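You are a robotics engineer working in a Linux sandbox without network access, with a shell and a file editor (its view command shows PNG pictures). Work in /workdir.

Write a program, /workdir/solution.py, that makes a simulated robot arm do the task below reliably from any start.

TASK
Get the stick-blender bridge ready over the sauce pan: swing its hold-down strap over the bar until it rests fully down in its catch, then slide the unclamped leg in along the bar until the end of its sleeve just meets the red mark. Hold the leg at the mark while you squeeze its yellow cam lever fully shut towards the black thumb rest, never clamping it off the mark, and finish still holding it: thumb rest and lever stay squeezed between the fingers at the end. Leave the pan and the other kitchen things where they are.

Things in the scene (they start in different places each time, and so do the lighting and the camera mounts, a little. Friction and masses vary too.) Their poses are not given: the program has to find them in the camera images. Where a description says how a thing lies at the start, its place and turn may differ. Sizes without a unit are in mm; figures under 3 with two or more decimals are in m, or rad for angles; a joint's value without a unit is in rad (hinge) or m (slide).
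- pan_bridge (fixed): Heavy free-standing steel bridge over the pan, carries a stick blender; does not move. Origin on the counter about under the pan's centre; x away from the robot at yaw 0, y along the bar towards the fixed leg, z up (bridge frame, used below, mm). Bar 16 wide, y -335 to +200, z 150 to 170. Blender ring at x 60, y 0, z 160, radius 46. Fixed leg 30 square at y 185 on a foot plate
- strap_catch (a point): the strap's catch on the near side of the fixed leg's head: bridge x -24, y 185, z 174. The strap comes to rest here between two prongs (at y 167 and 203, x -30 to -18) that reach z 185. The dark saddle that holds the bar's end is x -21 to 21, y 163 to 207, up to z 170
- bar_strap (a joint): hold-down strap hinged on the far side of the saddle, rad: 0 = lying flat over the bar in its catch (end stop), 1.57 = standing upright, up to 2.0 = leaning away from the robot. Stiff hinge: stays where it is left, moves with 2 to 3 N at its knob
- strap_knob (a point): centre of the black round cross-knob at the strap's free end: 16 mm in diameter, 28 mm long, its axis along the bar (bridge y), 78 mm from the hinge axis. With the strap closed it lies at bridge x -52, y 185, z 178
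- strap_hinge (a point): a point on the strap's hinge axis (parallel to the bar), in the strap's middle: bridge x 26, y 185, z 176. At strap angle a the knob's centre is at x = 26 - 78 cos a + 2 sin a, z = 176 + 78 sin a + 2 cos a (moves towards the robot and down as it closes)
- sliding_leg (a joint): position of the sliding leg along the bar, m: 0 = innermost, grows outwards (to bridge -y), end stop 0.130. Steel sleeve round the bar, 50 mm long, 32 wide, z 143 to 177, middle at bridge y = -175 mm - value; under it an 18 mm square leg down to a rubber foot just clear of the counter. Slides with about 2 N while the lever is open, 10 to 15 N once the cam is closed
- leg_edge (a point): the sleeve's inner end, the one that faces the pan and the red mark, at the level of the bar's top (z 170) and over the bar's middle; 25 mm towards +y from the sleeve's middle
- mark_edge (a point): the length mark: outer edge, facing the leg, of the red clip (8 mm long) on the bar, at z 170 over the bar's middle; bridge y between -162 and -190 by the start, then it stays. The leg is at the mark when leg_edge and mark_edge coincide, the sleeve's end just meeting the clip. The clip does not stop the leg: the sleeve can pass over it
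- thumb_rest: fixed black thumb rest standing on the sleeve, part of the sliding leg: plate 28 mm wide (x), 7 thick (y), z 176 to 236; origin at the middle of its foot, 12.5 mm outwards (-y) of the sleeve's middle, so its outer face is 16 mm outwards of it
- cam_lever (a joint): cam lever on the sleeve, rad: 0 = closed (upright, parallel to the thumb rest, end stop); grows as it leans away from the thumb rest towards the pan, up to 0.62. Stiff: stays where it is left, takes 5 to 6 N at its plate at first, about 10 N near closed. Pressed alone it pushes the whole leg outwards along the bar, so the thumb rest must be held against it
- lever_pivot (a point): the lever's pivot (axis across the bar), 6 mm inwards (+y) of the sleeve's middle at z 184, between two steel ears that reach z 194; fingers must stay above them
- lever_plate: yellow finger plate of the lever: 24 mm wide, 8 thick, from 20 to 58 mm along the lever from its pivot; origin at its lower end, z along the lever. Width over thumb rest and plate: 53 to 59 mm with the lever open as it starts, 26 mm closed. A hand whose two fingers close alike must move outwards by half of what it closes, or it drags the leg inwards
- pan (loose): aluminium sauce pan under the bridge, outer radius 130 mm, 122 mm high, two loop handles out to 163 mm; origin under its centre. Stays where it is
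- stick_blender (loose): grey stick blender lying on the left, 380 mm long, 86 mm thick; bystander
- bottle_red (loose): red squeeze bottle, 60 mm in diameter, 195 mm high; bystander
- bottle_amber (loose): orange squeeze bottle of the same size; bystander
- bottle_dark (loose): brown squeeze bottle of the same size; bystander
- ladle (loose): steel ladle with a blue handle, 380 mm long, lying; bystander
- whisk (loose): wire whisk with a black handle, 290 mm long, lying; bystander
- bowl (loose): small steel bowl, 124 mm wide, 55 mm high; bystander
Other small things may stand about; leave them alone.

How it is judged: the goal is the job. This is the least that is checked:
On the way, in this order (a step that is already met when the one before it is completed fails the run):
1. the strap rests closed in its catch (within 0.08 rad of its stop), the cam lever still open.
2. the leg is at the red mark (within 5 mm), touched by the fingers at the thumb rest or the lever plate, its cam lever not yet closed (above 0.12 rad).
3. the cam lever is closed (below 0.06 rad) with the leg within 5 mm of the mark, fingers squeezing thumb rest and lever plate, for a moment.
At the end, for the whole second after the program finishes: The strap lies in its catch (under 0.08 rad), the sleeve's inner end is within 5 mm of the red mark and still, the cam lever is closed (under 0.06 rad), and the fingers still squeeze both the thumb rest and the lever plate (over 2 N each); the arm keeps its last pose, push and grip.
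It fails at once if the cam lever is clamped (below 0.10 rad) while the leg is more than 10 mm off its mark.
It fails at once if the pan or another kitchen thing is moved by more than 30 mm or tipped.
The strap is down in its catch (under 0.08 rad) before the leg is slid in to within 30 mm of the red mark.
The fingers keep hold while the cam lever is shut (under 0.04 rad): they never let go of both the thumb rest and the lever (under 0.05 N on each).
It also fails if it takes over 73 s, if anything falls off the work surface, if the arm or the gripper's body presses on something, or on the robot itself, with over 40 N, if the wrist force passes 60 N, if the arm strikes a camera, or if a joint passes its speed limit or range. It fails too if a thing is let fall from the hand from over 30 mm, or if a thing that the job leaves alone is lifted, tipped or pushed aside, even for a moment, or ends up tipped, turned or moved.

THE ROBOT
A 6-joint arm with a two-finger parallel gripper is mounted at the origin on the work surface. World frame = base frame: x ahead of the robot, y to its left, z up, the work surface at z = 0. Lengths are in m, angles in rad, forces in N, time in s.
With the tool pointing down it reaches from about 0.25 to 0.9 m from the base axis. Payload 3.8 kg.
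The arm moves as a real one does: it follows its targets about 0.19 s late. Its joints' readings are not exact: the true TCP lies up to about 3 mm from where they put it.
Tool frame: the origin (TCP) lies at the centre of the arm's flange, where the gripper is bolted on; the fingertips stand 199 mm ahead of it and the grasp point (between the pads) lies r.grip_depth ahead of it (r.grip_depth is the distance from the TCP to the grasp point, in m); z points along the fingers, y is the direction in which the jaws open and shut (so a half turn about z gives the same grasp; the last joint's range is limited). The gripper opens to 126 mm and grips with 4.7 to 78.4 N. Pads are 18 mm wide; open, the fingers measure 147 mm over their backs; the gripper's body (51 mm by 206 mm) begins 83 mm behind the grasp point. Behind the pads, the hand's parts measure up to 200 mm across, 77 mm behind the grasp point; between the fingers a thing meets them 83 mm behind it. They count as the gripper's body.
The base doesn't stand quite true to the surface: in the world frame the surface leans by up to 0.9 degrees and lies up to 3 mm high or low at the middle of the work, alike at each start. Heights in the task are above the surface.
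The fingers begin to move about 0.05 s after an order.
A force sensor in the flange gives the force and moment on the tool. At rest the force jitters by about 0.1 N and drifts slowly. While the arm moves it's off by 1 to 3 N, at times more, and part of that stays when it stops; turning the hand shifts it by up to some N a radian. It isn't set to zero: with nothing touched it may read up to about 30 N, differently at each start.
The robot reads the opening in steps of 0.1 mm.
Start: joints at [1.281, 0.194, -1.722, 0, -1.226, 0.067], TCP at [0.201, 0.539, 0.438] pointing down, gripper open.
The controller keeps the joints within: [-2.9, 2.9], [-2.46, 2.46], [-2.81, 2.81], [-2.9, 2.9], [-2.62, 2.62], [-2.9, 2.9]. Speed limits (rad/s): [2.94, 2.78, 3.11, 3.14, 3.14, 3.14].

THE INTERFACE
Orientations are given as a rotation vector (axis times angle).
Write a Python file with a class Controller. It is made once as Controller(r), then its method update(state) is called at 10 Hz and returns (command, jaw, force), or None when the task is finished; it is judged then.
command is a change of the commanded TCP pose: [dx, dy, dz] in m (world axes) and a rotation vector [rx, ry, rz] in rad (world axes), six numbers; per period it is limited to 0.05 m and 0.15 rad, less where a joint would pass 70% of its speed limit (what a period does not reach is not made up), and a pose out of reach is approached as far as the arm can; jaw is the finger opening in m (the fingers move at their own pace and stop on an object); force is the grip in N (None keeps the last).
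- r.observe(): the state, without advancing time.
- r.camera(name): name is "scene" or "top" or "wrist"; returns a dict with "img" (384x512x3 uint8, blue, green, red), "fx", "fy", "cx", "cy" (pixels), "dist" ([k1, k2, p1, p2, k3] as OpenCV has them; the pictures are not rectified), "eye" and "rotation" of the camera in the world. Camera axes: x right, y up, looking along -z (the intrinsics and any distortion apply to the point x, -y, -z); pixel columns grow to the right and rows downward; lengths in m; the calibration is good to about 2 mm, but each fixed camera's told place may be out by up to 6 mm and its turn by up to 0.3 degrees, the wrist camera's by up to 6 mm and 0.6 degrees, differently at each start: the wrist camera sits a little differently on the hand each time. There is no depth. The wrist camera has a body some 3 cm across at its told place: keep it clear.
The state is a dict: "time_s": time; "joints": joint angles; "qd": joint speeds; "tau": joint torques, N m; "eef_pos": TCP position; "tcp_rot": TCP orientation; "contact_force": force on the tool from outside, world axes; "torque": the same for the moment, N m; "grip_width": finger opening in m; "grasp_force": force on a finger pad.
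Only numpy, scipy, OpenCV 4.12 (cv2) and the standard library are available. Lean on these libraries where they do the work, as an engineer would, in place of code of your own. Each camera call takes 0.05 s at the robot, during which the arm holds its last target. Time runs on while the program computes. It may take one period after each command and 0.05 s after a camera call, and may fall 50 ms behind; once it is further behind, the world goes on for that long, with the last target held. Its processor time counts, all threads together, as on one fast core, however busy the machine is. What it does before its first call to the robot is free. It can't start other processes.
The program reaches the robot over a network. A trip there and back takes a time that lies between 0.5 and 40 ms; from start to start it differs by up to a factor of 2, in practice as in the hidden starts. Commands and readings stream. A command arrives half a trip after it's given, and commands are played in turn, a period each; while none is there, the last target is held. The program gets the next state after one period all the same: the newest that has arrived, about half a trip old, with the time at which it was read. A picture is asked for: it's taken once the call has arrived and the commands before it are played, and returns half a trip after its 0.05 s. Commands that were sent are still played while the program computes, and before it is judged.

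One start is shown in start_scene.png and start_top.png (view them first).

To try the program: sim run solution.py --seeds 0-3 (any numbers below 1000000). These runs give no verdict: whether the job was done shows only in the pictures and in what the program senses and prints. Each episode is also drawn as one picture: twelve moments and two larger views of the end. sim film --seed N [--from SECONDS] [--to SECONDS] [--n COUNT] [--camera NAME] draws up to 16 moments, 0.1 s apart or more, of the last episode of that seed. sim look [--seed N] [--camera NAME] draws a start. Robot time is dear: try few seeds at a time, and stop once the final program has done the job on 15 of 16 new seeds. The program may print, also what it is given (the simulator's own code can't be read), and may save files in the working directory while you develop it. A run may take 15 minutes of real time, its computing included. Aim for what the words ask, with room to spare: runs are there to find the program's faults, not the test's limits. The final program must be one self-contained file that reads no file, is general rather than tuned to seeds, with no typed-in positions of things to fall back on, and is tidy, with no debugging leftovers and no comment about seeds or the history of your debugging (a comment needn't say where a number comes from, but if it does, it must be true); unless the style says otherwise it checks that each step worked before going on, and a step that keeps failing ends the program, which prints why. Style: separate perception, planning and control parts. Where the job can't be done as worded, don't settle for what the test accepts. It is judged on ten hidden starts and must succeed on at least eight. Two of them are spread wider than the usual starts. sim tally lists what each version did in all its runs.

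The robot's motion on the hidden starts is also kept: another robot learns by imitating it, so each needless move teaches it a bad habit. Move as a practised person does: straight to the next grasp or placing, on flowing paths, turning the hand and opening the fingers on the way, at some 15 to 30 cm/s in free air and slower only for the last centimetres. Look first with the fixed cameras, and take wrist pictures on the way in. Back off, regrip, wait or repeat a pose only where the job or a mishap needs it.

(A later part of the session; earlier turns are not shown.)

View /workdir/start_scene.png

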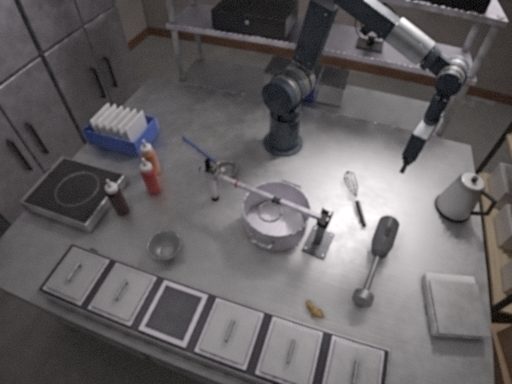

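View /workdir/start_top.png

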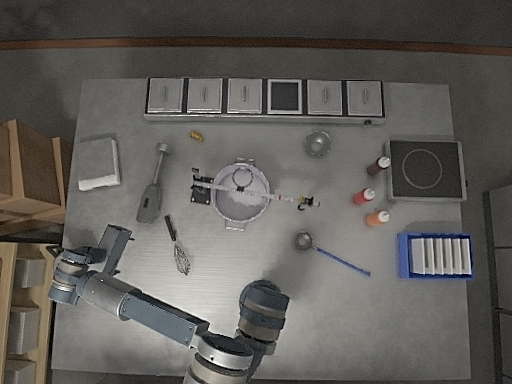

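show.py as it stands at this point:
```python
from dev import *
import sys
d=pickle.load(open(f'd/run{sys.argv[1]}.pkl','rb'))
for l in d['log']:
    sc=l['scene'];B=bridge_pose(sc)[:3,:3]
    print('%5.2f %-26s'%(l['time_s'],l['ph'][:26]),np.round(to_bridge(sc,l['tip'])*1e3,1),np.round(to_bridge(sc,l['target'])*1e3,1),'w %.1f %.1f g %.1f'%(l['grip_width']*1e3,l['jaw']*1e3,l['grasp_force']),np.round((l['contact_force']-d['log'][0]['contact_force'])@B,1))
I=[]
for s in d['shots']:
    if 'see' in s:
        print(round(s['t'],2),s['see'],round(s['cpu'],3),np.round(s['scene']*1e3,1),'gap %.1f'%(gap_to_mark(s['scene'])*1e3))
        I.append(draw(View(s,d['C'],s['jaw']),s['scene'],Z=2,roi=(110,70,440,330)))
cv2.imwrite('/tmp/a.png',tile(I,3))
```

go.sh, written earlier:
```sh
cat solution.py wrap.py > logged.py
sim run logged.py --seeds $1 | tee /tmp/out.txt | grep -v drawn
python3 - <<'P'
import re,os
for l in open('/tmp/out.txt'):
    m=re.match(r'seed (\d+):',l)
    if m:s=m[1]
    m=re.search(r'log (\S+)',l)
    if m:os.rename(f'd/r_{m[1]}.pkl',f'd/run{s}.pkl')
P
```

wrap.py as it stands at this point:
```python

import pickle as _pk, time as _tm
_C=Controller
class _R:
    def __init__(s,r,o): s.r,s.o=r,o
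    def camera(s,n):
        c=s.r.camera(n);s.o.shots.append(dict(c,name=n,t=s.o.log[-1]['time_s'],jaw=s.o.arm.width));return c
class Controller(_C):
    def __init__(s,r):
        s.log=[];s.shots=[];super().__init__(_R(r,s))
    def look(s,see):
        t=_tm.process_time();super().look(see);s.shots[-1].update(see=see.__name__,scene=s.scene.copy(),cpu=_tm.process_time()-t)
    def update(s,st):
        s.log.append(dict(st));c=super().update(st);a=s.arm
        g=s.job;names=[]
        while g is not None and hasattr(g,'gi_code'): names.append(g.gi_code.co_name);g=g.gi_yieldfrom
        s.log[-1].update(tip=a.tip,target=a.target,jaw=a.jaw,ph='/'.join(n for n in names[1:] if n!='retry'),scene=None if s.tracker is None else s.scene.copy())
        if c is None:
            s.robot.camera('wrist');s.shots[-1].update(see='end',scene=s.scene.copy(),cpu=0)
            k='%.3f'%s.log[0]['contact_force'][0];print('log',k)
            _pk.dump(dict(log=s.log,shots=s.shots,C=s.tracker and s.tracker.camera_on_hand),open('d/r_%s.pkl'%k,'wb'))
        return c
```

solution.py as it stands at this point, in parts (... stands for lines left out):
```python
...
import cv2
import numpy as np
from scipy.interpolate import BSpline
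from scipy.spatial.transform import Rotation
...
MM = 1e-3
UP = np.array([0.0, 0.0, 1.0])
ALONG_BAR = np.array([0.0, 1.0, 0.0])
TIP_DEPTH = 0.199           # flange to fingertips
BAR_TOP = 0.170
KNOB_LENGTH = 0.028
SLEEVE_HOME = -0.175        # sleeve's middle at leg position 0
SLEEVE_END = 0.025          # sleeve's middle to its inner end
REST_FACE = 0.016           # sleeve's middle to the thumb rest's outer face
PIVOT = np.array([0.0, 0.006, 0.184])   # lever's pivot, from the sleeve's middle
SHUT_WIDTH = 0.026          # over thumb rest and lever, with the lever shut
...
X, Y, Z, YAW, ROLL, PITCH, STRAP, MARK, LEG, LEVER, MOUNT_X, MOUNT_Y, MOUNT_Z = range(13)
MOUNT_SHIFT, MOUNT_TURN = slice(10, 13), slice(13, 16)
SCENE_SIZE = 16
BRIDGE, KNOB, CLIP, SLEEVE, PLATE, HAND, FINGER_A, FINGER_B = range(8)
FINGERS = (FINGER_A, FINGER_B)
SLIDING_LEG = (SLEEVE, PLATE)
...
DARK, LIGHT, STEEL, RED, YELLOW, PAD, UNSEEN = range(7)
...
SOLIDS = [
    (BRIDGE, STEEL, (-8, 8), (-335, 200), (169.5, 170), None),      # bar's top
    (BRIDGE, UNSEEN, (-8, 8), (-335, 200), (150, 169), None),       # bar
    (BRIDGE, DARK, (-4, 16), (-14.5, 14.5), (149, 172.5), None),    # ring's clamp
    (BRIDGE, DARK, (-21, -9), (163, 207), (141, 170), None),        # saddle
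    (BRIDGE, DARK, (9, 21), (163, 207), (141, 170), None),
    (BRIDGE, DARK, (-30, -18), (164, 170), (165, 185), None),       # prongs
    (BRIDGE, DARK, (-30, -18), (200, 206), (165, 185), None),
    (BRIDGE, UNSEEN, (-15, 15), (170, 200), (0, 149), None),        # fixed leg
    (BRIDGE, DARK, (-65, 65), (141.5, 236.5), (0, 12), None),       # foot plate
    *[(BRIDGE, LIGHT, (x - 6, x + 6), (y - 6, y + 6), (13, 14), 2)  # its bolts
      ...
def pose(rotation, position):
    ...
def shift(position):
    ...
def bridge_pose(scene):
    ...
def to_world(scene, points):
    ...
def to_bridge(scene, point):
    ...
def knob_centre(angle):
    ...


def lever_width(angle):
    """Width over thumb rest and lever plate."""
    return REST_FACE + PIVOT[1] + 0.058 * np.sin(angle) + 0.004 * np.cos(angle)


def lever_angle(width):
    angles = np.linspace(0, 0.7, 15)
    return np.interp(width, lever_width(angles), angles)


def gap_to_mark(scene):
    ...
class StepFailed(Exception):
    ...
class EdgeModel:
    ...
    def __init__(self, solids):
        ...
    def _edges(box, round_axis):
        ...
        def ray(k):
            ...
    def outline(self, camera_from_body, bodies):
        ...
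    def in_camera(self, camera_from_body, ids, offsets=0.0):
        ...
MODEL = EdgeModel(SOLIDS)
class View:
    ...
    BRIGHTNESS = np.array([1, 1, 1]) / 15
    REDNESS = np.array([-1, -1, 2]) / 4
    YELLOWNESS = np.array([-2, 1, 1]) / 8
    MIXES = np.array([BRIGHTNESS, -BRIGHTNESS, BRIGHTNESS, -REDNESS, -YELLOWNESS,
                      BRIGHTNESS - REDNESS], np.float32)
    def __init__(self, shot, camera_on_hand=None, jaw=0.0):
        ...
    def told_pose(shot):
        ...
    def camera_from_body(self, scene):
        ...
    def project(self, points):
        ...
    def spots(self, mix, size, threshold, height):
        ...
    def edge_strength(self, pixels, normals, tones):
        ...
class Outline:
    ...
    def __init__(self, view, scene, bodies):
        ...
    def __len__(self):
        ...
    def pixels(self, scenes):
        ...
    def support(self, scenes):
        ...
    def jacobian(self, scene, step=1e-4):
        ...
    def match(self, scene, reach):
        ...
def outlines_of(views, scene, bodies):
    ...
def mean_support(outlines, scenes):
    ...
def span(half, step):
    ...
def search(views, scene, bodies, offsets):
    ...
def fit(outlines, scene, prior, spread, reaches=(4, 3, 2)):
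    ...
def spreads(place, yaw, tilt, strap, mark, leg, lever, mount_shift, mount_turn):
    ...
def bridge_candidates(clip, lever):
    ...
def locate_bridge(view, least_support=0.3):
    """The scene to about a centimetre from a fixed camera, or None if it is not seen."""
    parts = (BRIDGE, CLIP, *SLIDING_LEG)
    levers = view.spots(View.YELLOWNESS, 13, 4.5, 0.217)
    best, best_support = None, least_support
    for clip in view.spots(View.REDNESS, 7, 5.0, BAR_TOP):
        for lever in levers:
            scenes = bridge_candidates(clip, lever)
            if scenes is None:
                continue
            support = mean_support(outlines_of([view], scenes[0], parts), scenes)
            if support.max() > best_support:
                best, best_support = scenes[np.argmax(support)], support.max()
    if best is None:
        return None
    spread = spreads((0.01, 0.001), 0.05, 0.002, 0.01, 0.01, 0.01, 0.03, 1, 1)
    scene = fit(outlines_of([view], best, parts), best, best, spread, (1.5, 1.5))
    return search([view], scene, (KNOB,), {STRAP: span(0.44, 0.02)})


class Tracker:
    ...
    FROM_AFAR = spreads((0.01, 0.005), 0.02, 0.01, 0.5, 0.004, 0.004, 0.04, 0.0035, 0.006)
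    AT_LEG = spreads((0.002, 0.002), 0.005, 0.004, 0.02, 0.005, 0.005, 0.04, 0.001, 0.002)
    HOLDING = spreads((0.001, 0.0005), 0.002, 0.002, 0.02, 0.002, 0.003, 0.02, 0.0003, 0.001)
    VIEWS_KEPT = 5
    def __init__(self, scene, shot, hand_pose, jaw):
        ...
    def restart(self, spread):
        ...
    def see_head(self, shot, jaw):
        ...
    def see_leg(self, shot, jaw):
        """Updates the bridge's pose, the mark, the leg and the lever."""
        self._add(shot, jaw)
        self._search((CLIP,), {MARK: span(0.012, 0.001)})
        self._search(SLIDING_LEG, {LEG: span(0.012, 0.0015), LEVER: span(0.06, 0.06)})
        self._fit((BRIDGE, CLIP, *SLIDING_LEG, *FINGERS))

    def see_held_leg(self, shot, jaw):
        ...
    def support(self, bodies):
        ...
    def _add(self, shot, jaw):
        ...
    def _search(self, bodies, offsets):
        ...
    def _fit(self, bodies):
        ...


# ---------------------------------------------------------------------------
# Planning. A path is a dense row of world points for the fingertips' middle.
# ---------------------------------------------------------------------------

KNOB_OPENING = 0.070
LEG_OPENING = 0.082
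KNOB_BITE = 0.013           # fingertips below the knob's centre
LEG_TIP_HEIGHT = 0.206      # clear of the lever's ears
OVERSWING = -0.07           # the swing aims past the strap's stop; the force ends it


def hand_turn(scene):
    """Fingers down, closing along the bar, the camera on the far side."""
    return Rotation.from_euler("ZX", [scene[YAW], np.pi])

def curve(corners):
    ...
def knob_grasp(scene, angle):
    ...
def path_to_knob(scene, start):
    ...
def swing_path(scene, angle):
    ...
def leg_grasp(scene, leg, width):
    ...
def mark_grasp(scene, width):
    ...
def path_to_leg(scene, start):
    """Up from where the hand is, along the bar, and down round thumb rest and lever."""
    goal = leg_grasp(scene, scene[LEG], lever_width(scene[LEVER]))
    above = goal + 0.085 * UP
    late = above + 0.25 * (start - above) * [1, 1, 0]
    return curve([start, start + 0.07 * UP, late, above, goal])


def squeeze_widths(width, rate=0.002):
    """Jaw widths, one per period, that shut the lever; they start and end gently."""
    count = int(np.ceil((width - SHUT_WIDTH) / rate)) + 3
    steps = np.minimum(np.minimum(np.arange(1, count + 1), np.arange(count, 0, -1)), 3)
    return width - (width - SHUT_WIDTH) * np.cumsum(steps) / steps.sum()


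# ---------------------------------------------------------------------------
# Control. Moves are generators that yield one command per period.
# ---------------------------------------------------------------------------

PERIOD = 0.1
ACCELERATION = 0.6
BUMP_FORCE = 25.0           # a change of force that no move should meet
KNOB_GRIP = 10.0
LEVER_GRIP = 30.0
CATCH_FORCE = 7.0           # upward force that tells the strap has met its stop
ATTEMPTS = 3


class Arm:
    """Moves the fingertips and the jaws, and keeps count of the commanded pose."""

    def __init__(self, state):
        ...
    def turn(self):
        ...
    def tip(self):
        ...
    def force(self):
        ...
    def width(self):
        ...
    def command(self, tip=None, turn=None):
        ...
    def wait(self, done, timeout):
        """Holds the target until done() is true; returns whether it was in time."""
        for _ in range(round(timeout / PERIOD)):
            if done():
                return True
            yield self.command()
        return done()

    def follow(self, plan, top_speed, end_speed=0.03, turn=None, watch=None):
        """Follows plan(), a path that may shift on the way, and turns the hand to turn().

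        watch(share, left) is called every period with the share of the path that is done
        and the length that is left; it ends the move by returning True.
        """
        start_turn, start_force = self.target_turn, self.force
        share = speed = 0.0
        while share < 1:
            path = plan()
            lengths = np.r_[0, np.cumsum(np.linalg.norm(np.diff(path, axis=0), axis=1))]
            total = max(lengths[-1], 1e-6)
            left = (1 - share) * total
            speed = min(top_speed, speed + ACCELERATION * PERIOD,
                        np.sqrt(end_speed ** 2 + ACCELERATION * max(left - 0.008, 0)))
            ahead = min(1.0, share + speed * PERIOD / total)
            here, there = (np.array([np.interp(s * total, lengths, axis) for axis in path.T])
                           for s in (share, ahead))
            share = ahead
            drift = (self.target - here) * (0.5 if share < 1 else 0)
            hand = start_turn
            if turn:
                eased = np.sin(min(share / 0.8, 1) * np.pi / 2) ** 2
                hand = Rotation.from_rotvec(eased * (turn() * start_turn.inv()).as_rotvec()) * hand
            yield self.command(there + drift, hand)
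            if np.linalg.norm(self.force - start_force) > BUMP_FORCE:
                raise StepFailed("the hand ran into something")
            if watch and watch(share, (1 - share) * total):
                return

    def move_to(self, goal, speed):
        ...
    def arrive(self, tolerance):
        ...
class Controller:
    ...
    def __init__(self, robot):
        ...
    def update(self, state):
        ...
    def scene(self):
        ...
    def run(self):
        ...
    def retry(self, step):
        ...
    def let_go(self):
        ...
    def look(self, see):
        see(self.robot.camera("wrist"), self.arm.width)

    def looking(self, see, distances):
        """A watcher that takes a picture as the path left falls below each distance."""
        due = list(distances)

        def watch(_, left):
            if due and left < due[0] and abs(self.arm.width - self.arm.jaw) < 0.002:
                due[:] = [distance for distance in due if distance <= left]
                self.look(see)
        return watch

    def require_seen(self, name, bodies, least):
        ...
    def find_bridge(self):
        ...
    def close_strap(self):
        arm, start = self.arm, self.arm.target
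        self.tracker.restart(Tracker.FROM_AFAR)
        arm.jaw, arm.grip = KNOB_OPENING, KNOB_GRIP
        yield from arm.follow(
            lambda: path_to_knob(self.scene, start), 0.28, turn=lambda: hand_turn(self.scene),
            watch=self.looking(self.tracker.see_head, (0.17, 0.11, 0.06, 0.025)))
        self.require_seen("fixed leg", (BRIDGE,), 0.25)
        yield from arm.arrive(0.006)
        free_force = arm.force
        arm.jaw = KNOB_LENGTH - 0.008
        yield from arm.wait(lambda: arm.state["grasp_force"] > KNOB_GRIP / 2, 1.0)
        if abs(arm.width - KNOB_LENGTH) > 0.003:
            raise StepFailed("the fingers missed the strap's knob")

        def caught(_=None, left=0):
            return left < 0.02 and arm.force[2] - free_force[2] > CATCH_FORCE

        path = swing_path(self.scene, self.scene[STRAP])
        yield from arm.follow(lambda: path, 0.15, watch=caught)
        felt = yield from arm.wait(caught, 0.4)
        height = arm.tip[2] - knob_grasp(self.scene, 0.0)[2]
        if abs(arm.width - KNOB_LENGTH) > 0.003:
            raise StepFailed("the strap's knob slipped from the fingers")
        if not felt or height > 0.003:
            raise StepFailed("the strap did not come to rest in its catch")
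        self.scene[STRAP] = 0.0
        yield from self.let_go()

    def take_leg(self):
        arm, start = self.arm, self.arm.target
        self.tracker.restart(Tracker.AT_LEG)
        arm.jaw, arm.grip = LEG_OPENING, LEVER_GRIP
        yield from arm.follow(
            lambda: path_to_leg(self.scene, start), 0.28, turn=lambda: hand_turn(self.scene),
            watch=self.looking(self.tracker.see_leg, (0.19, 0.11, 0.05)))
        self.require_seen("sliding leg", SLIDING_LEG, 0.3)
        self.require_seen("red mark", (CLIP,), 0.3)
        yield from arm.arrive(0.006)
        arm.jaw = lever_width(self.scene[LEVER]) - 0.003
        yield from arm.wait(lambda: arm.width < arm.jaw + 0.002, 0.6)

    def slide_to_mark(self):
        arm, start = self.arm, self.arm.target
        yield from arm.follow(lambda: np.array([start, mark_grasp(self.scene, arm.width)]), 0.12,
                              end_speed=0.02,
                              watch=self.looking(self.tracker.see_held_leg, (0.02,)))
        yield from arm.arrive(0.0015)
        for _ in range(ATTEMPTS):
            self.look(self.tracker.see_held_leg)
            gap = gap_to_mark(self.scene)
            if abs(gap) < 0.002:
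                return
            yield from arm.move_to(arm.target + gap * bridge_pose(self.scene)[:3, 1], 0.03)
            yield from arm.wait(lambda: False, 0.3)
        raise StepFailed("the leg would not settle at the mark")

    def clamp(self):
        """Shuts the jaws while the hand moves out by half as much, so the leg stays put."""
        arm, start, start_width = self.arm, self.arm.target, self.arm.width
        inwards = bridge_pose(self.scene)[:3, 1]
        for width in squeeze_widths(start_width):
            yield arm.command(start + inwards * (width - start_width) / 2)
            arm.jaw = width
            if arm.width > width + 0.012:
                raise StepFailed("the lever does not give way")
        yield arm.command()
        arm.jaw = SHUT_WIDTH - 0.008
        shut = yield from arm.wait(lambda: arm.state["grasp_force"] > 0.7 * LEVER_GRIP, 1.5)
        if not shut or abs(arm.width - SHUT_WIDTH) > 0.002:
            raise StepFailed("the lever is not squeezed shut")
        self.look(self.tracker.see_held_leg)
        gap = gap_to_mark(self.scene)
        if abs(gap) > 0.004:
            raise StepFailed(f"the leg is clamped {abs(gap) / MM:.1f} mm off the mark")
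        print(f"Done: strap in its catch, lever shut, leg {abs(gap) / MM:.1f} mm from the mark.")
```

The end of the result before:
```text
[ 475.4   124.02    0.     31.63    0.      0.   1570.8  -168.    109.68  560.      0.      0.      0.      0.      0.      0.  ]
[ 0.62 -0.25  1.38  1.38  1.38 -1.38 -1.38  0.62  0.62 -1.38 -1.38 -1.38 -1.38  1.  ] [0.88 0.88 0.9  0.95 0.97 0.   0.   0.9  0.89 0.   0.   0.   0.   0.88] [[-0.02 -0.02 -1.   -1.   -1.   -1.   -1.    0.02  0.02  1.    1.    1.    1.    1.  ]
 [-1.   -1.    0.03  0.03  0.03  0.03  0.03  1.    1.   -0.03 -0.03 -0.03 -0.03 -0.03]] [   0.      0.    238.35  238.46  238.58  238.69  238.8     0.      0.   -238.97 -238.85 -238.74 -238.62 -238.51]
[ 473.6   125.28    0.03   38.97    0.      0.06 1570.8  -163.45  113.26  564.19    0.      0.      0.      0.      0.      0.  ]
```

```bash
cd /workdir; python3 - <<'E'
s=open('solution.py').read()
def rep(a,b):
    global s
    assert s.count(a)==1,a
    s=s.replace(a,b)
rep("""    scene = fit(outlines_of([view], best, parts), best, best, spread, (1.5, 1.5))""",
"""    scene = fit(outlines_of([view], best, (BRIDGE, *SLIDING_LEG)), best, best, spread, (2, 1.5))""")
rep("{MARK: span(0.012, 0.001)}","{MARK: span(0.02, 0.001)}")
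rep("""def lever_angle(width):""",'''def lever_top(angle):
    """Height of the lever plate's outer top edge, where the finger presses on it."""
    return PIVOT[2] + 0.058 * np.cos(angle) - 0.004 * np.sin(angle)


def lever_angle(width):''')
rep("LEG_OPENING = 0.082","LEG_OPENING = 0.086")
rep("LEG_TIP_HEIGHT = 0.206      # clear of the lever's ears","LEG_TIP_HEIGHT = 0.202      # above the lever's ears")
rep("OVERSWING = -0.07 ","OVERSWING = -0.2  ")
rep("KNOB_BITE = 0.013","KNOB_BITE = 0.012")
a=s.index("def squeeze_widths");b=s.index("# ------",a)
s=s[:a]+'''def squeeze_plan(scene, start, start_width, rate=0.002):
    """Jaw widths that shut the lever, one per period, and the fingertip point for each.

    The hand moves out by half of what the jaws close, so the thumb rest stays put. It
    also rises a little faster than the lever's edge, so the pad's friction helps the
    lever along instead of wedging it.
    """
    count = int(np.ceil((start_width - SHUT_WIDTH) / rate)) + 2
    steps = np.minimum(np.minimum(np.arange(1, count + 1), np.arange(count, 0, -1)), 3)
    closed = (start_width - SHUT_WIDTH) * np.cumsum(steps) / steps.sum()
    widths = start_width - closed
    rise = 1.15 * (lever_top(lever_angle(widths)) - lever_top(lever_angle(start_width)))
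    return widths, to_world(scene, to_bridge(scene, start) + np.c_[0 * rise, -closed / 2, rise])


'''+s[b:]
a=s.index("BUMP_FORCE =");b=s.index("ATTEMPTS = 3")
s=s[:a]+'''BUMP_FORCE = 30.0           # a change of force that no move should meet
# The arm is stiff, so the grips are light: the pads slip before forces build up.
KNOB_GRIP, SLIDE_GRIP, LEVER_GRIP, FIRM_GRIP = 6.0, 4.7, 16.0, 24.0
CATCH_FORCE = 6.0           # upward force that tells the strap has met its stop
'''+s[b:]
rep("""turn=None, watch=None):""","""creep=0.008, turn=None, watch=None):""")
rep("max(left - 0.008, 0)","max(left - creep, 0)")
rep("""        watch(share, left) is called every period with the share of the path that is done
        and the length that is left; it ends the move by returning True.""","""        The last creep metres go at end_speed. watch(left) is called every period with the
        length of path that is left; it ends the move by returning True.""")
rep("watch(share, (1 - share) * total)","watch((1 - share) * total)")
rep("def watch(_, left)","def watch(left)")
rep("""        def caught(_=None, left=0):
            return left < 0.02 and arm.force[2] - free_force[2] > CATCH_FORCE
""","""        def height():
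            return arm.tip[2] - knob_grasp(self.scene, 0.0)[2]

        def caught(_=None):
            return height() < 0.003 and arm.force[2] - free_force[2] > CATCH_FORCE
""")
rep("0.15, watch=caught)","0.13, creep=0.02, watch=caught)")
rep("""        height = arm.tip[2] - knob_grasp(self.scene, 0.0)[2]
""","")
rep("if not felt or height > 0.003:","if not felt:")
rep("arm.jaw, arm.grip = LEG_OPENING, LEVER_GRIP","arm.jaw, arm.grip = LEG_OPENING, SLIDE_GRIP")
rep("""        arm.jaw = lever_width(self.scene[LEVER]) - 0.003
        yield from arm.wait(lambda: arm.width < arm.jaw + 0.002, 0.6)""","""        width = lever_width(self.scene[LEVER])
        arm.jaw = width - 0.002
        yield from arm.wait(lambda: arm.width < width + 0.004, 0.6)""")
a=s.index("    def clamp(self)");b=s.index("        self.look(self.tracker.see_held_leg)",a)
s=s[:a]+'''    def clamp(self):
        arm = self.arm
        arm.jaw, arm.grip = arm.width, LEVER_GRIP
        for width, tip in zip(*squeeze_plan(self.scene, arm.target, arm.width)):
            yield arm.command(tip)
            arm.jaw = width                 # a period behind, as the jaws lag less than the arm
            if arm.width > width + 0.012:
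                raise StepFailed("the lever does not give way")
        yield arm.command()
        arm.jaw = SHUT_WIDTH - 0.008
        shut = yield from arm.wait(lambda: arm.state["grasp_force"] > 0.7 * LEVER_GRIP, 1.5)
        if not shut or abs(arm.width - SHUT_WIDTH) > 0.002:
            raise StepFailed("the lever is not squeezed shut")
'''+s[b:]
open('solution.py','w').write(s)
s=open('wrap.py').read()
s=s.replace("""        if c is None:
""","""        if c is None:
            s.n=getattr(s,'n',0)+1
            if s.n<8: return a.command()
""")
open('wrap.py','w').write(s)
E
bash go.sh 0; python3 show.py 0 | tail -n +22
```

View /tmp/a.png

```text
seed 0: ran (13.52 s)
  peaks (forces smoothed over 0.04 s; joint_speed as a share of its limit): {'wrist_N': 40.2, 'joint_speed': 0.28}
  printed:
    Stopped: the lever is not squeezed shut.
    log 8.254
1 run
 2.41 close_strap/wait           [ 48.4 186.  243.9] [ 48.4 185.  238.7] w 70.0 20.0 g 0.0 [ 2.8 -3.5 -0.7]
 2.51 close_strap/wait           [ 48.6 185.9 241.6] [ 48.4 185.  238.7] w 65.1 20.0 g 0.0 [ 2.5 -3.9 -0.7]
 2.61 close_strap/wait           [ 48.7 185.8 240.5] [ 48.4 185.  238.7] w 45.6 20.0 g 0.0 [ 3.3 -3.8 -0.2]
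 2.71 close_strap/follow         [ 49.  185.  240.2] [ 42.6 185.  240.2] w 28.0 20.0 g 5.8 [ 1.  -7.2 -1. ]
 2.81 close_strap/follow         [ 49.  184.9 240.1] [ 30.7 185.  241.9] w 28.0 20.0 g 6.0 [ 3.2 -2.6  4.6]
 2.91 close_strap/follow         [ 48.7 184.8 239.3] [ 17.7 185.  241.6] w 28.0 20.0 g 6.0 [ 9.   3.  10.1]
 3.01 close_strap/follow         [ 43.6 184.1 239.3] [  5.  185.  239.2] w 29.3 20.0 g 6.0 [7.4 7.9 8.9]
 3.11 close_strap/follow         [ 32.5 183.5 239.9] [ -7.2 185.  234.6] w 30.2 20.0 g 6.0 [8.1 9.2 8.1]
 3.21 close_strap/follow         [ 20.1 183.6 239. ] [-18.5 185.  228.2] w 30.1 20.0 g 6.0 [5.  7.9 7.7]
 3.31 close_strap/follow         [  7.5 183.6 236.2] [-28.5 185.  219.9] w 30.0 20.0 g 6.0 [4.4 7.5 7.2]
 3.41 close_strap/follow         [ -4.6 183.7 231.4] [-37.  185.  210.1] w 29.9 20.0 g 6.0 [1.4 8.6 7.8]
 3.51 close_strap/follow         [-15.8 183.6 224.5] [-43.8 185.  199.1] w 29.9 20.0 g 6.0 [2.1 8.9 6.4]
 3.61 close_strap/follow         [-25.6 183.6 215.9] [-48.7 185.  187. ] w 30.0 20.0 g 6.0 [0.2 8.5 4.5]
 3.71 close_strap/follow         [-33.9 183.5 205.9] [-51.1 185.  176.8] w 30.0 20.0 g 6.0 [-0.1  7.7  5.3]
 3.81 close_strap/follow         [-40.4 183.5 194.9] [-51.9 185.  169.9] w 30.1 20.0 g 6.0 [1.2 7.8 2.6]
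 3.91 close_strap/follow         [-44.2 183.7 185.8] [-52.1 185.  166.9] w 29.7 20.0 g 6.0 [3.6 8.7 1.4]
 4.01 close_strap/follow         [-46.3 183.8 178.8] [-52.1 185.  163.9] w 29.4 20.0 g 6.0 [2.5 9.3 2.3]
 4.11 close_strap/follow         [-47.5 183.8 173.2] [-52.1 185.  160.9] w 29.5 20.0 g 6.0 [1.8 8.2 2.6]
 4.21 close_strap/follow         [-48.  183.7 169.1] [-51.9 185.  157.9] w 29.6 20.0 g 6.0 [0.7 8.5 2.4]
 4.31 close_strap/follow         [-48.3 183.6 165.6] [-51.6 185.  155. ] w 29.7 20.0 g 6.0 [-0.6  8.3  1.3]
 4.41 close_strap/follow         [-48.4 183.6 162.5] [-51.2 185.  152. ] w 29.8 20.0 g 6.0 [-1.9  9.   1.8]
 4.51 close_strap/follow         [-48.4 183.6 159.4] [-51.  185.  150.5] w 29.7 20.0 g 6.0 [-1.7  8.   2.2]
 4.61 close_strap/let_go/wait    [-47.9 183.9 156.7] [-51.  185.  150.5] w 29.1 86.0 g 6.0 [-1.7  8.5 11.5]
 4.71 close_strap/let_go/wait    [-48.  183.8 154.6] [-51.  185.  150.5] w 33.4 86.0 g 0.0 [ 2.4 -3.9  0.5]
 4.81 take_leg/follow            [-49.2 183.  152.3] [-50.9 184.7 156.4] w 52.9 86.0 g 0.0 [ 2.3 -3.8 -0.4]
 4.91 take_leg/follow            [-49.4 182.9 151.7] [-50.5 182.  168.1] w 75.0 86.0 g 0.0 [ 3.3 -3.8 -0.1]
 5.01 take_leg/follow            [-49.8 183.2 151.7] [-49.4 173.5 183.9] w 84.7 86.0 g 0.0 [ 3.6 -3.  -0.8]
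 5.11 take_leg/follow            [-53.6 180.6 155.8] [-47.4 156.8 200.8] w 85.9 86.0 g 0.0 [ 1.4 -3.6 -2.6]
 5.21 take_leg/follow            [-53.1 178.3 169.7] [-44.7 133.3 215.8] w 86.0 86.0 g 0.0 [ 2.2 -3.4 -1.8]
 5.31 take_leg/follow            [-49.5 169.1 187.7] [-41.9 108.  227.3] w 86.0 86.0 g 0.0 [ 3.5 -3.4 -1.8]
 5.41 take_leg/follow            [-46.6 151.8 203.7] [-38.9  81.7 236.5] w 86.0 86.0 g 0.0 [ 2.2 -1.5 -1.1]
 5.51 take_leg/follow            [-43.6 129.5 217.2] [-35.9  54.9 244.1] w 86.0 86.0 g 0.0 [ 2.  -3.7  0.2]
 5.61 take_leg/follow            [-40.5 104.6 228.4] [-32.9  27.8 250.4] w 86.0 86.0 g 0.0 [ 2.9 -2.4  0.2]
 5.71 take_leg/follow            [-37.4  78.6 237.5] [-29.9   0.5 255.9] w 86.0 86.0 g 0.0 [ 3.5 -4.6  0.9]
 5.81 take_leg/follow            [-34.2  51.9 245. ] [-26.9 -26.9 261. ] w 86.0 86.0 g 0.0 [ 3.4 -3.   0.2]
 5.91 take_leg/follow            [-31.1  24.8 251.3] [-23.9 -54.3 265.9] w 86.0 86.0 g 0.0 [ 3.2 -3.8  0.3]
 6.01 take_leg/follow            [-28.   -2.4 256.8] [-20.8 -81.7 270.7] w 86.0 86.0 g 0.0 [ 3.2 -2.2  0.2]
 6.11 take_leg/follow            [-24.8 -29.8 262.2] [ -17.8 -109.2  275.1] w 86.0 86.0 g 0.0 [ 3.  -2.8 -0. ]
 6.21 take_leg/follow            [-21.5 -57.1 268.9] [ -14.8 -136.7  279.3] w 86.0 86.0 g 0.0 [ 1.6 -3.8  0.1]
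 6.31 take_leg/follow            [-18.1 -84.5 275.4] [ -11.8 -164.3  282.9] w 86.0 86.0 g 0.0 [ 1.2 -3.6 -0. ]
 6.41 take_leg/follow            [ -15.8 -113.5  280.2] [  -9.2 -194.   285.8] w 86.0 86.0 g 0.0 [ 2.3 -3.1 -0.3]
 6.57 take_leg/follow            [ -11.6 -152.1  285.6] [  -6.  -222.   287.2] w 86.0 86.0 g 0.0 [ 1.5 -3.9 -0.7]
 6.67 take_leg/follow            [  -9.5 -173.2  287.9] [  -3.2 -247.4  282.7] w 86.0 86.0 g 0.0 [ 3.7 -2.8 -0.5]
 6.77 take_leg/follow            [  -6.  -198.1  290. ] [  -1.2 -265.3  268.9] w 86.0 86.0 g 0.0 [ 2.6 -3.7 -0.7]
 6.92 take_leg/follow            [  -3.6 -232.5  288.2] [  -0.3 -274.7  251.9] w 86.0 86.0 g 0.0 [ 2.  -3.3  1.2]
 7.02 take_leg/follow            [  -2.2 -249.   281.1] [   0.  -279.1  236.2] w 86.0 86.0 g 0.0 [ 2.5 -3.6  1. ]
 7.12 take_leg/follow            [   0.7 -263.9  268.4] [   0.1 -280.9  223.3] w 86.0 86.0 g 0.0 [ 2.6 -2.7  1. ]
 7.27 take_leg/follow            [   2.3 -276.6  247.1] [   0.1 -281.4  213.9] w 86.0 86.0 g 0.0 [ 2.6 -2.7  0.1]
 7.37 take_leg/follow            [   1.3 -279.4  234.4] [   0.1 -281.5  208.2] w 86.0 86.0 g 0.0 [ 3.2 -3.3  0.3]
 7.47 take_leg/follow            [   0.6 -280.6  223.5] [   0.  -281.5  205.2] w 86.0 86.0 g 0.0 [ 3.1 -3.1 -0.4]
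 7.57 take_leg/follow            [   0.5 -280.6  215.2] [   0.  -281.5  202.2] w 86.0 86.0 g 0.0 [ 3.1 -3.1 -0.5]
 7.67 take_leg/follow            [   0.6 -280.9  209.9] [   0.  -281.5  202. ] w 86.0 86.0 g 0.0 [ 2.9 -3.  -0.7]
 7.77 take_leg/wait              [   0.8 -281.1  206.5] [   0.  -281.5  202. ] w 86.0 54.0 g 0.0 [ 3.3 -3.1 -0.2]
 7.87 take_leg/wait              [   0.7 -281.1  204.5] [   0.  -281.5  202. ] w 81.1 54.0 g 0.0 [ 3.3 -3.5  0.4]
 7.97 take_leg/wait              [   0.7 -281.1  203.8] [   0.  -281.5  202. ] w 61.9 54.0 g 0.0 [ 2.9 -3.6  0.1]
 8.07 slide_to_mark/follow       [   0.8 -281.3  203.7] [  -0.  -275.5  202. ] w 55.3 54.0 g 4.7 [ 2.6 -4.5  2.1]
 8.17 slide_to_mark/follow       [   0.8 -281.3  203.6] [  -0.  -263.5  202. ] w 55.3 54.0 g 4.7 [ 3.7 -4.1  3.8]
 8.27 slide_to_mark/follow       [   0.6 -280.7  202.7] [  -0.  -251.5  202. ] w 55.3 54.0 g 4.7 [ 4.1 -6.5  9.4]
 8.37 slide_to_mark/follow       [  -0.1 -274.6  200.5] [   0.  -239.4  202. ] w 55.4 54.0 g 4.7 [ 4.1 -8.3  8.5]
 8.47 slide_to_mark/follow       [  -0.4 -264.3  199.8] [   0.  -227.4  202. ] w 55.4 54.0 g 4.7 [ 4.1 -7.4  9.1]
 8.57 slide_to_mark/follow       [  -0.4 -252.6  199.9] [   0.  -215.4  202. ] w 55.4 54.0 g 4.7 [ 5.  -7.4  5.5]
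 8.67 slide_to_mark/follow       [  -0.5 -240.6  199.8] [   0. -204.  202.] w 55.4 54.0 g 4.7 [ 3.8 -7.4  5. ]
 8.77 slide_to_mark/follow       [  -0.1 -228.3  199.6] [   0.2 -195.8  201.9] w 55.4 54.0 g 4.7 [ 4.8 -7.3  5.5]
 8.92 slide_to_mark/follow       [  -0.2 -212.6  199.6] [   0.1 -192.   202. ] w 55.3 54.0 g 4.7 [ 3.4 -6.4  5.6]
 9.02 slide_to_mark/follow       [  -0.2 -205.2  199.6] [   0.1 -190.   202. ] w 55.3 54.0 g 4.7 [ 3.5 -6.6  4.1]
 9.12 slide_to_mark/follow       [  -0.3 -198.8  199.8] [   0. -188.  202.] w 55.3 54.0 g 4.7 [ 5.7 -6.7 -4.4]
 9.22 slide_to_mark/follow       [  -0.4 -193.8  200.3] [  -0.  -186.3  202. ] w 54.8 54.0 g 4.7 [ 5.4 -6.7 -7.2]
 9.32 slide_to_mark/arrive/wait  [  -0.1 -190.4  201.2] [  -0.  -186.3  202. ] w 54.2 54.0 g 3.6 [ 2.7 -5.9 -7.3]
 9.42 slide_to_mark/arrive/wait  [   0.2 -188.   201.8] [  -0.  -186.3  202. ] w 54.1 54.0 g 3.5 [ 1.1 -6.2 -7.5]
 9.52 clamp                      [   0.3 -186.8  202.1] [  -0.1 -186.5  202.3] w 55.5 55.5 g 4.7 [  1.3 -13.5  -9.9]
 9.67 clamp                      [   0.3 -186.6  202.1] [  -0.1 -187.1  203.3] w 55.4 54.9 g 6.1 [  1.6 -16.6 -10.7]
 9.77 clamp                      [   0.3 -186.7  202.2] [  -0.1 -188.1  204.7] w 55.2 53.5 g 8.1 [  1.2 -20.6  -9.8]
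 9.87 clamp                      [   0.3 -186.8  202.2] [  -0.1 -189.1  206. ] w 54.3 51.6 g 13.5 [  1.4 -31.3 -12.6]
 9.97 clamp                      [   0.3 -186.8  202.2] [  -0.1 -190.1  207.2] w 54.0 49.6 g 16.0 [  3.6 -31.6 -21.8]
10.07 clamp                      [   0.3 -186.8  202.3] [  -0.1 -191.1  208.2] w 54.0 47.6 g 16.0 [  5.  -31.4 -28. ]
10.17 clamp                      [   0.2 -186.8  202.3] [  -0.1 -192.1  209.2] w 54.0 45.7 g 16.0 [  5.  -30.5 -30.7]
10.27 clamp                      [   0.1 -187.2  202.6] [  -0.1 -193.   210.1] w 53.1 43.7 g 16.0 [  7.6 -25.4 -22.9]
10.37 clamp                      [  -0.2 -188.   203.6] [  -0.1 -194.   210.8] w 51.6 41.7 g 16.1 [  8.3 -26.1 -26.5]
10.47 clamp                      [  -0.2 -188.9  204.6] [  -0.1 -195.   211.5] w 49.8 39.8 g 16.0 [  8.8 -23.5 -23. ]
10.57 clamp                      [  -0.2 -189.9  205.6] [  -0.1 -196.   212.1] w 47.8 37.8 g 16.1 [  7.4 -24.  -22.9]
10.67 clamp                      [  -0.1 -190.8  206.5] [  -0.1 -197.   212.6] w 45.9 35.8 g 16.0 [  8.1 -22.7 -19.3]
10.77 clamp                      [  -0.1 -191.8  207.3] [  -0.1 -198.   213.1] w 44.0 33.9 g 16.1 [  6.5 -22.6 -20.9]
10.87 clamp                      [  -0.1 -192.7  208. ] [  -0.1 -198.9  213.4] w 42.1 31.9 g 16.1 [  5.6 -22.7 -20.5]
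10.97 clamp                      [  -0.1 -193.7  208.6] [  -0.1 -199.9  213.7] w 40.2 29.9 g 16.1 [  5.1 -21.9 -20.4]
11.07 clamp                      [  -0.2 -194.7  209.1] [  -0.1 -200.6  213.8] w 38.2 28.0 g 16.1 [  5.8 -21.9 -17.7]
11.17 clamp                      [  -0.2 -195.7  209.5] [  -0.1 -200.9  213.9] w 36.2 26.7 g 16.1 [  3.4 -23.2 -20. ]
11.27 clamp                      [  -0.3 -196.5  209.7] [  -0.1 -200.9  213.9] w 34.6 26.0 g 16.0 [  5.1 -23.  -23.4]
11.37                            [  -0.3 -197.1  209.9] [  -0.3 -197.1  209.9] w 33.4 18.0 g 16.0 [  5.8 -23.3 -24. ]
11.47                            [  -0.3 -197.3  210. ] [  -0.3 -197.1  209.9] w 33.0 18.0 g 16.0 [  4.6 -23.2 -23.2]
11.57                            [  -0.3 -197.3  210. ] [  -0.3 -197.1  209.9] w 33.0 18.0 g 16.0 [  4.8 -23.2 -23. ]
11.67                            [  -0.3 -197.3  210. ] [  -0.3 -197.1  209.9] w 33.0 18.0 g 16.0 [  5.4 -23.5 -23.4]
11.77                            [  -0.3 -197.3  210. ] [  -0.3 -197.1  209.9] w 33.0 18.0 g 16.0 [  6.1 -23.5 -23.8]
11.87                            [  -0.3 -197.3  210. ] [  -0.3 -197.1  209.9] w 33.0 18.0 g 16.0 [  6.2 -23.5 -23.8]
11.97                            [  -0.3 -197.3  210. ] [  -0.3 -197.1  209.9] w 33.0 18.0 g 16.0 [  6.5 -23.2 -24. ]
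12.07                            [  -0.3 -197.3  210. ] [  -0.3 -197.1  209.9] w 33.0 18.0 g 16.0 [  6.8 -23.7 -24. ]
12.17                            [  -0.3 -197.3  210. ] [  -0.3 -197.1  209.9] w 33.0 18.0 g 16.0 [  6.5 -23.4 -24. ]
1.1 see_head 0.036 [ 429.7  131.4   -3.2  200.3    6.2   -4.8 1840.2 -172.   116.2  562.4   -2.7   -3.1    0.3    3.7    5.7    6.4] gap 94.2
1.36 see_head 0.023 [ 431.5  132.4   -1.3  203.5    3.4   -8.5 1837.5 -172.   116.2  562.4   -3.    -2.5    0.2    6.5    6.8    4. ] gap 94.2
1.61 see_head 0.038 [ 432.7  132.1   -0.1  208.6   -0.5   -8.8 1837.8 -172.   116.2  562.4   -3.5   -2.6    0.3    5.5    8.8    1.9] gap 94.2
1.86 see_head 0.046 [ 433.5  132.2    0.3  211.    -1.6   -9.3 1837.5 -172.   116.2  562.4   -3.7   -2.5    0.3    5.8    9.5   -0. ] gap 94.2
6.41 see_leg 0.012 [ 434.1  133.8    0.2  210.8   -2.    -9.4    0.  -172.7  119.5  574.1   -3.8   -2.6    0.3    5.6    9.9    0.3] gap 96.8
6.77 see_leg 0.02 [ 434.3  134.     0.3  210.5   -1.6  -10.3    0.  -172.7  119.6  579.5   -3.9   -2.6    0.4    5.2   10.2   -0.3] gap 96.9
7.12 see_leg 0.029 [ 434.4  134.1    0.1  210.6   -3.3  -10.9    0.  -173.   118.5  555.6   -3.9   -2.6    0.4    5.1    9.9    0. ] gap 95.4
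8.77 see_held_leg 0.011 [ 434.   133.7    0.2  210.7   -3.5  -11.1    0.  -172.7   64.4  555.8   -3.8   -2.6    0.4    5.3   10.     0.1] gap 41.7
9.52 see_held_leg 0.012 [ 434.2  133.5    0.4  210.8   -3.6  -11.2    0.  -173.    23.   529.6   -3.8   -2.6    0.4    5.3   10.     0.1] gap 0.0
12.17 end 0 [ 434.2  133.5    0.4  210.8   -3.6  -11.2    0.  -173.    23.   529.6   -3.8   -2.6    0.4    5.3   10.     0.1] gap 0.0
```

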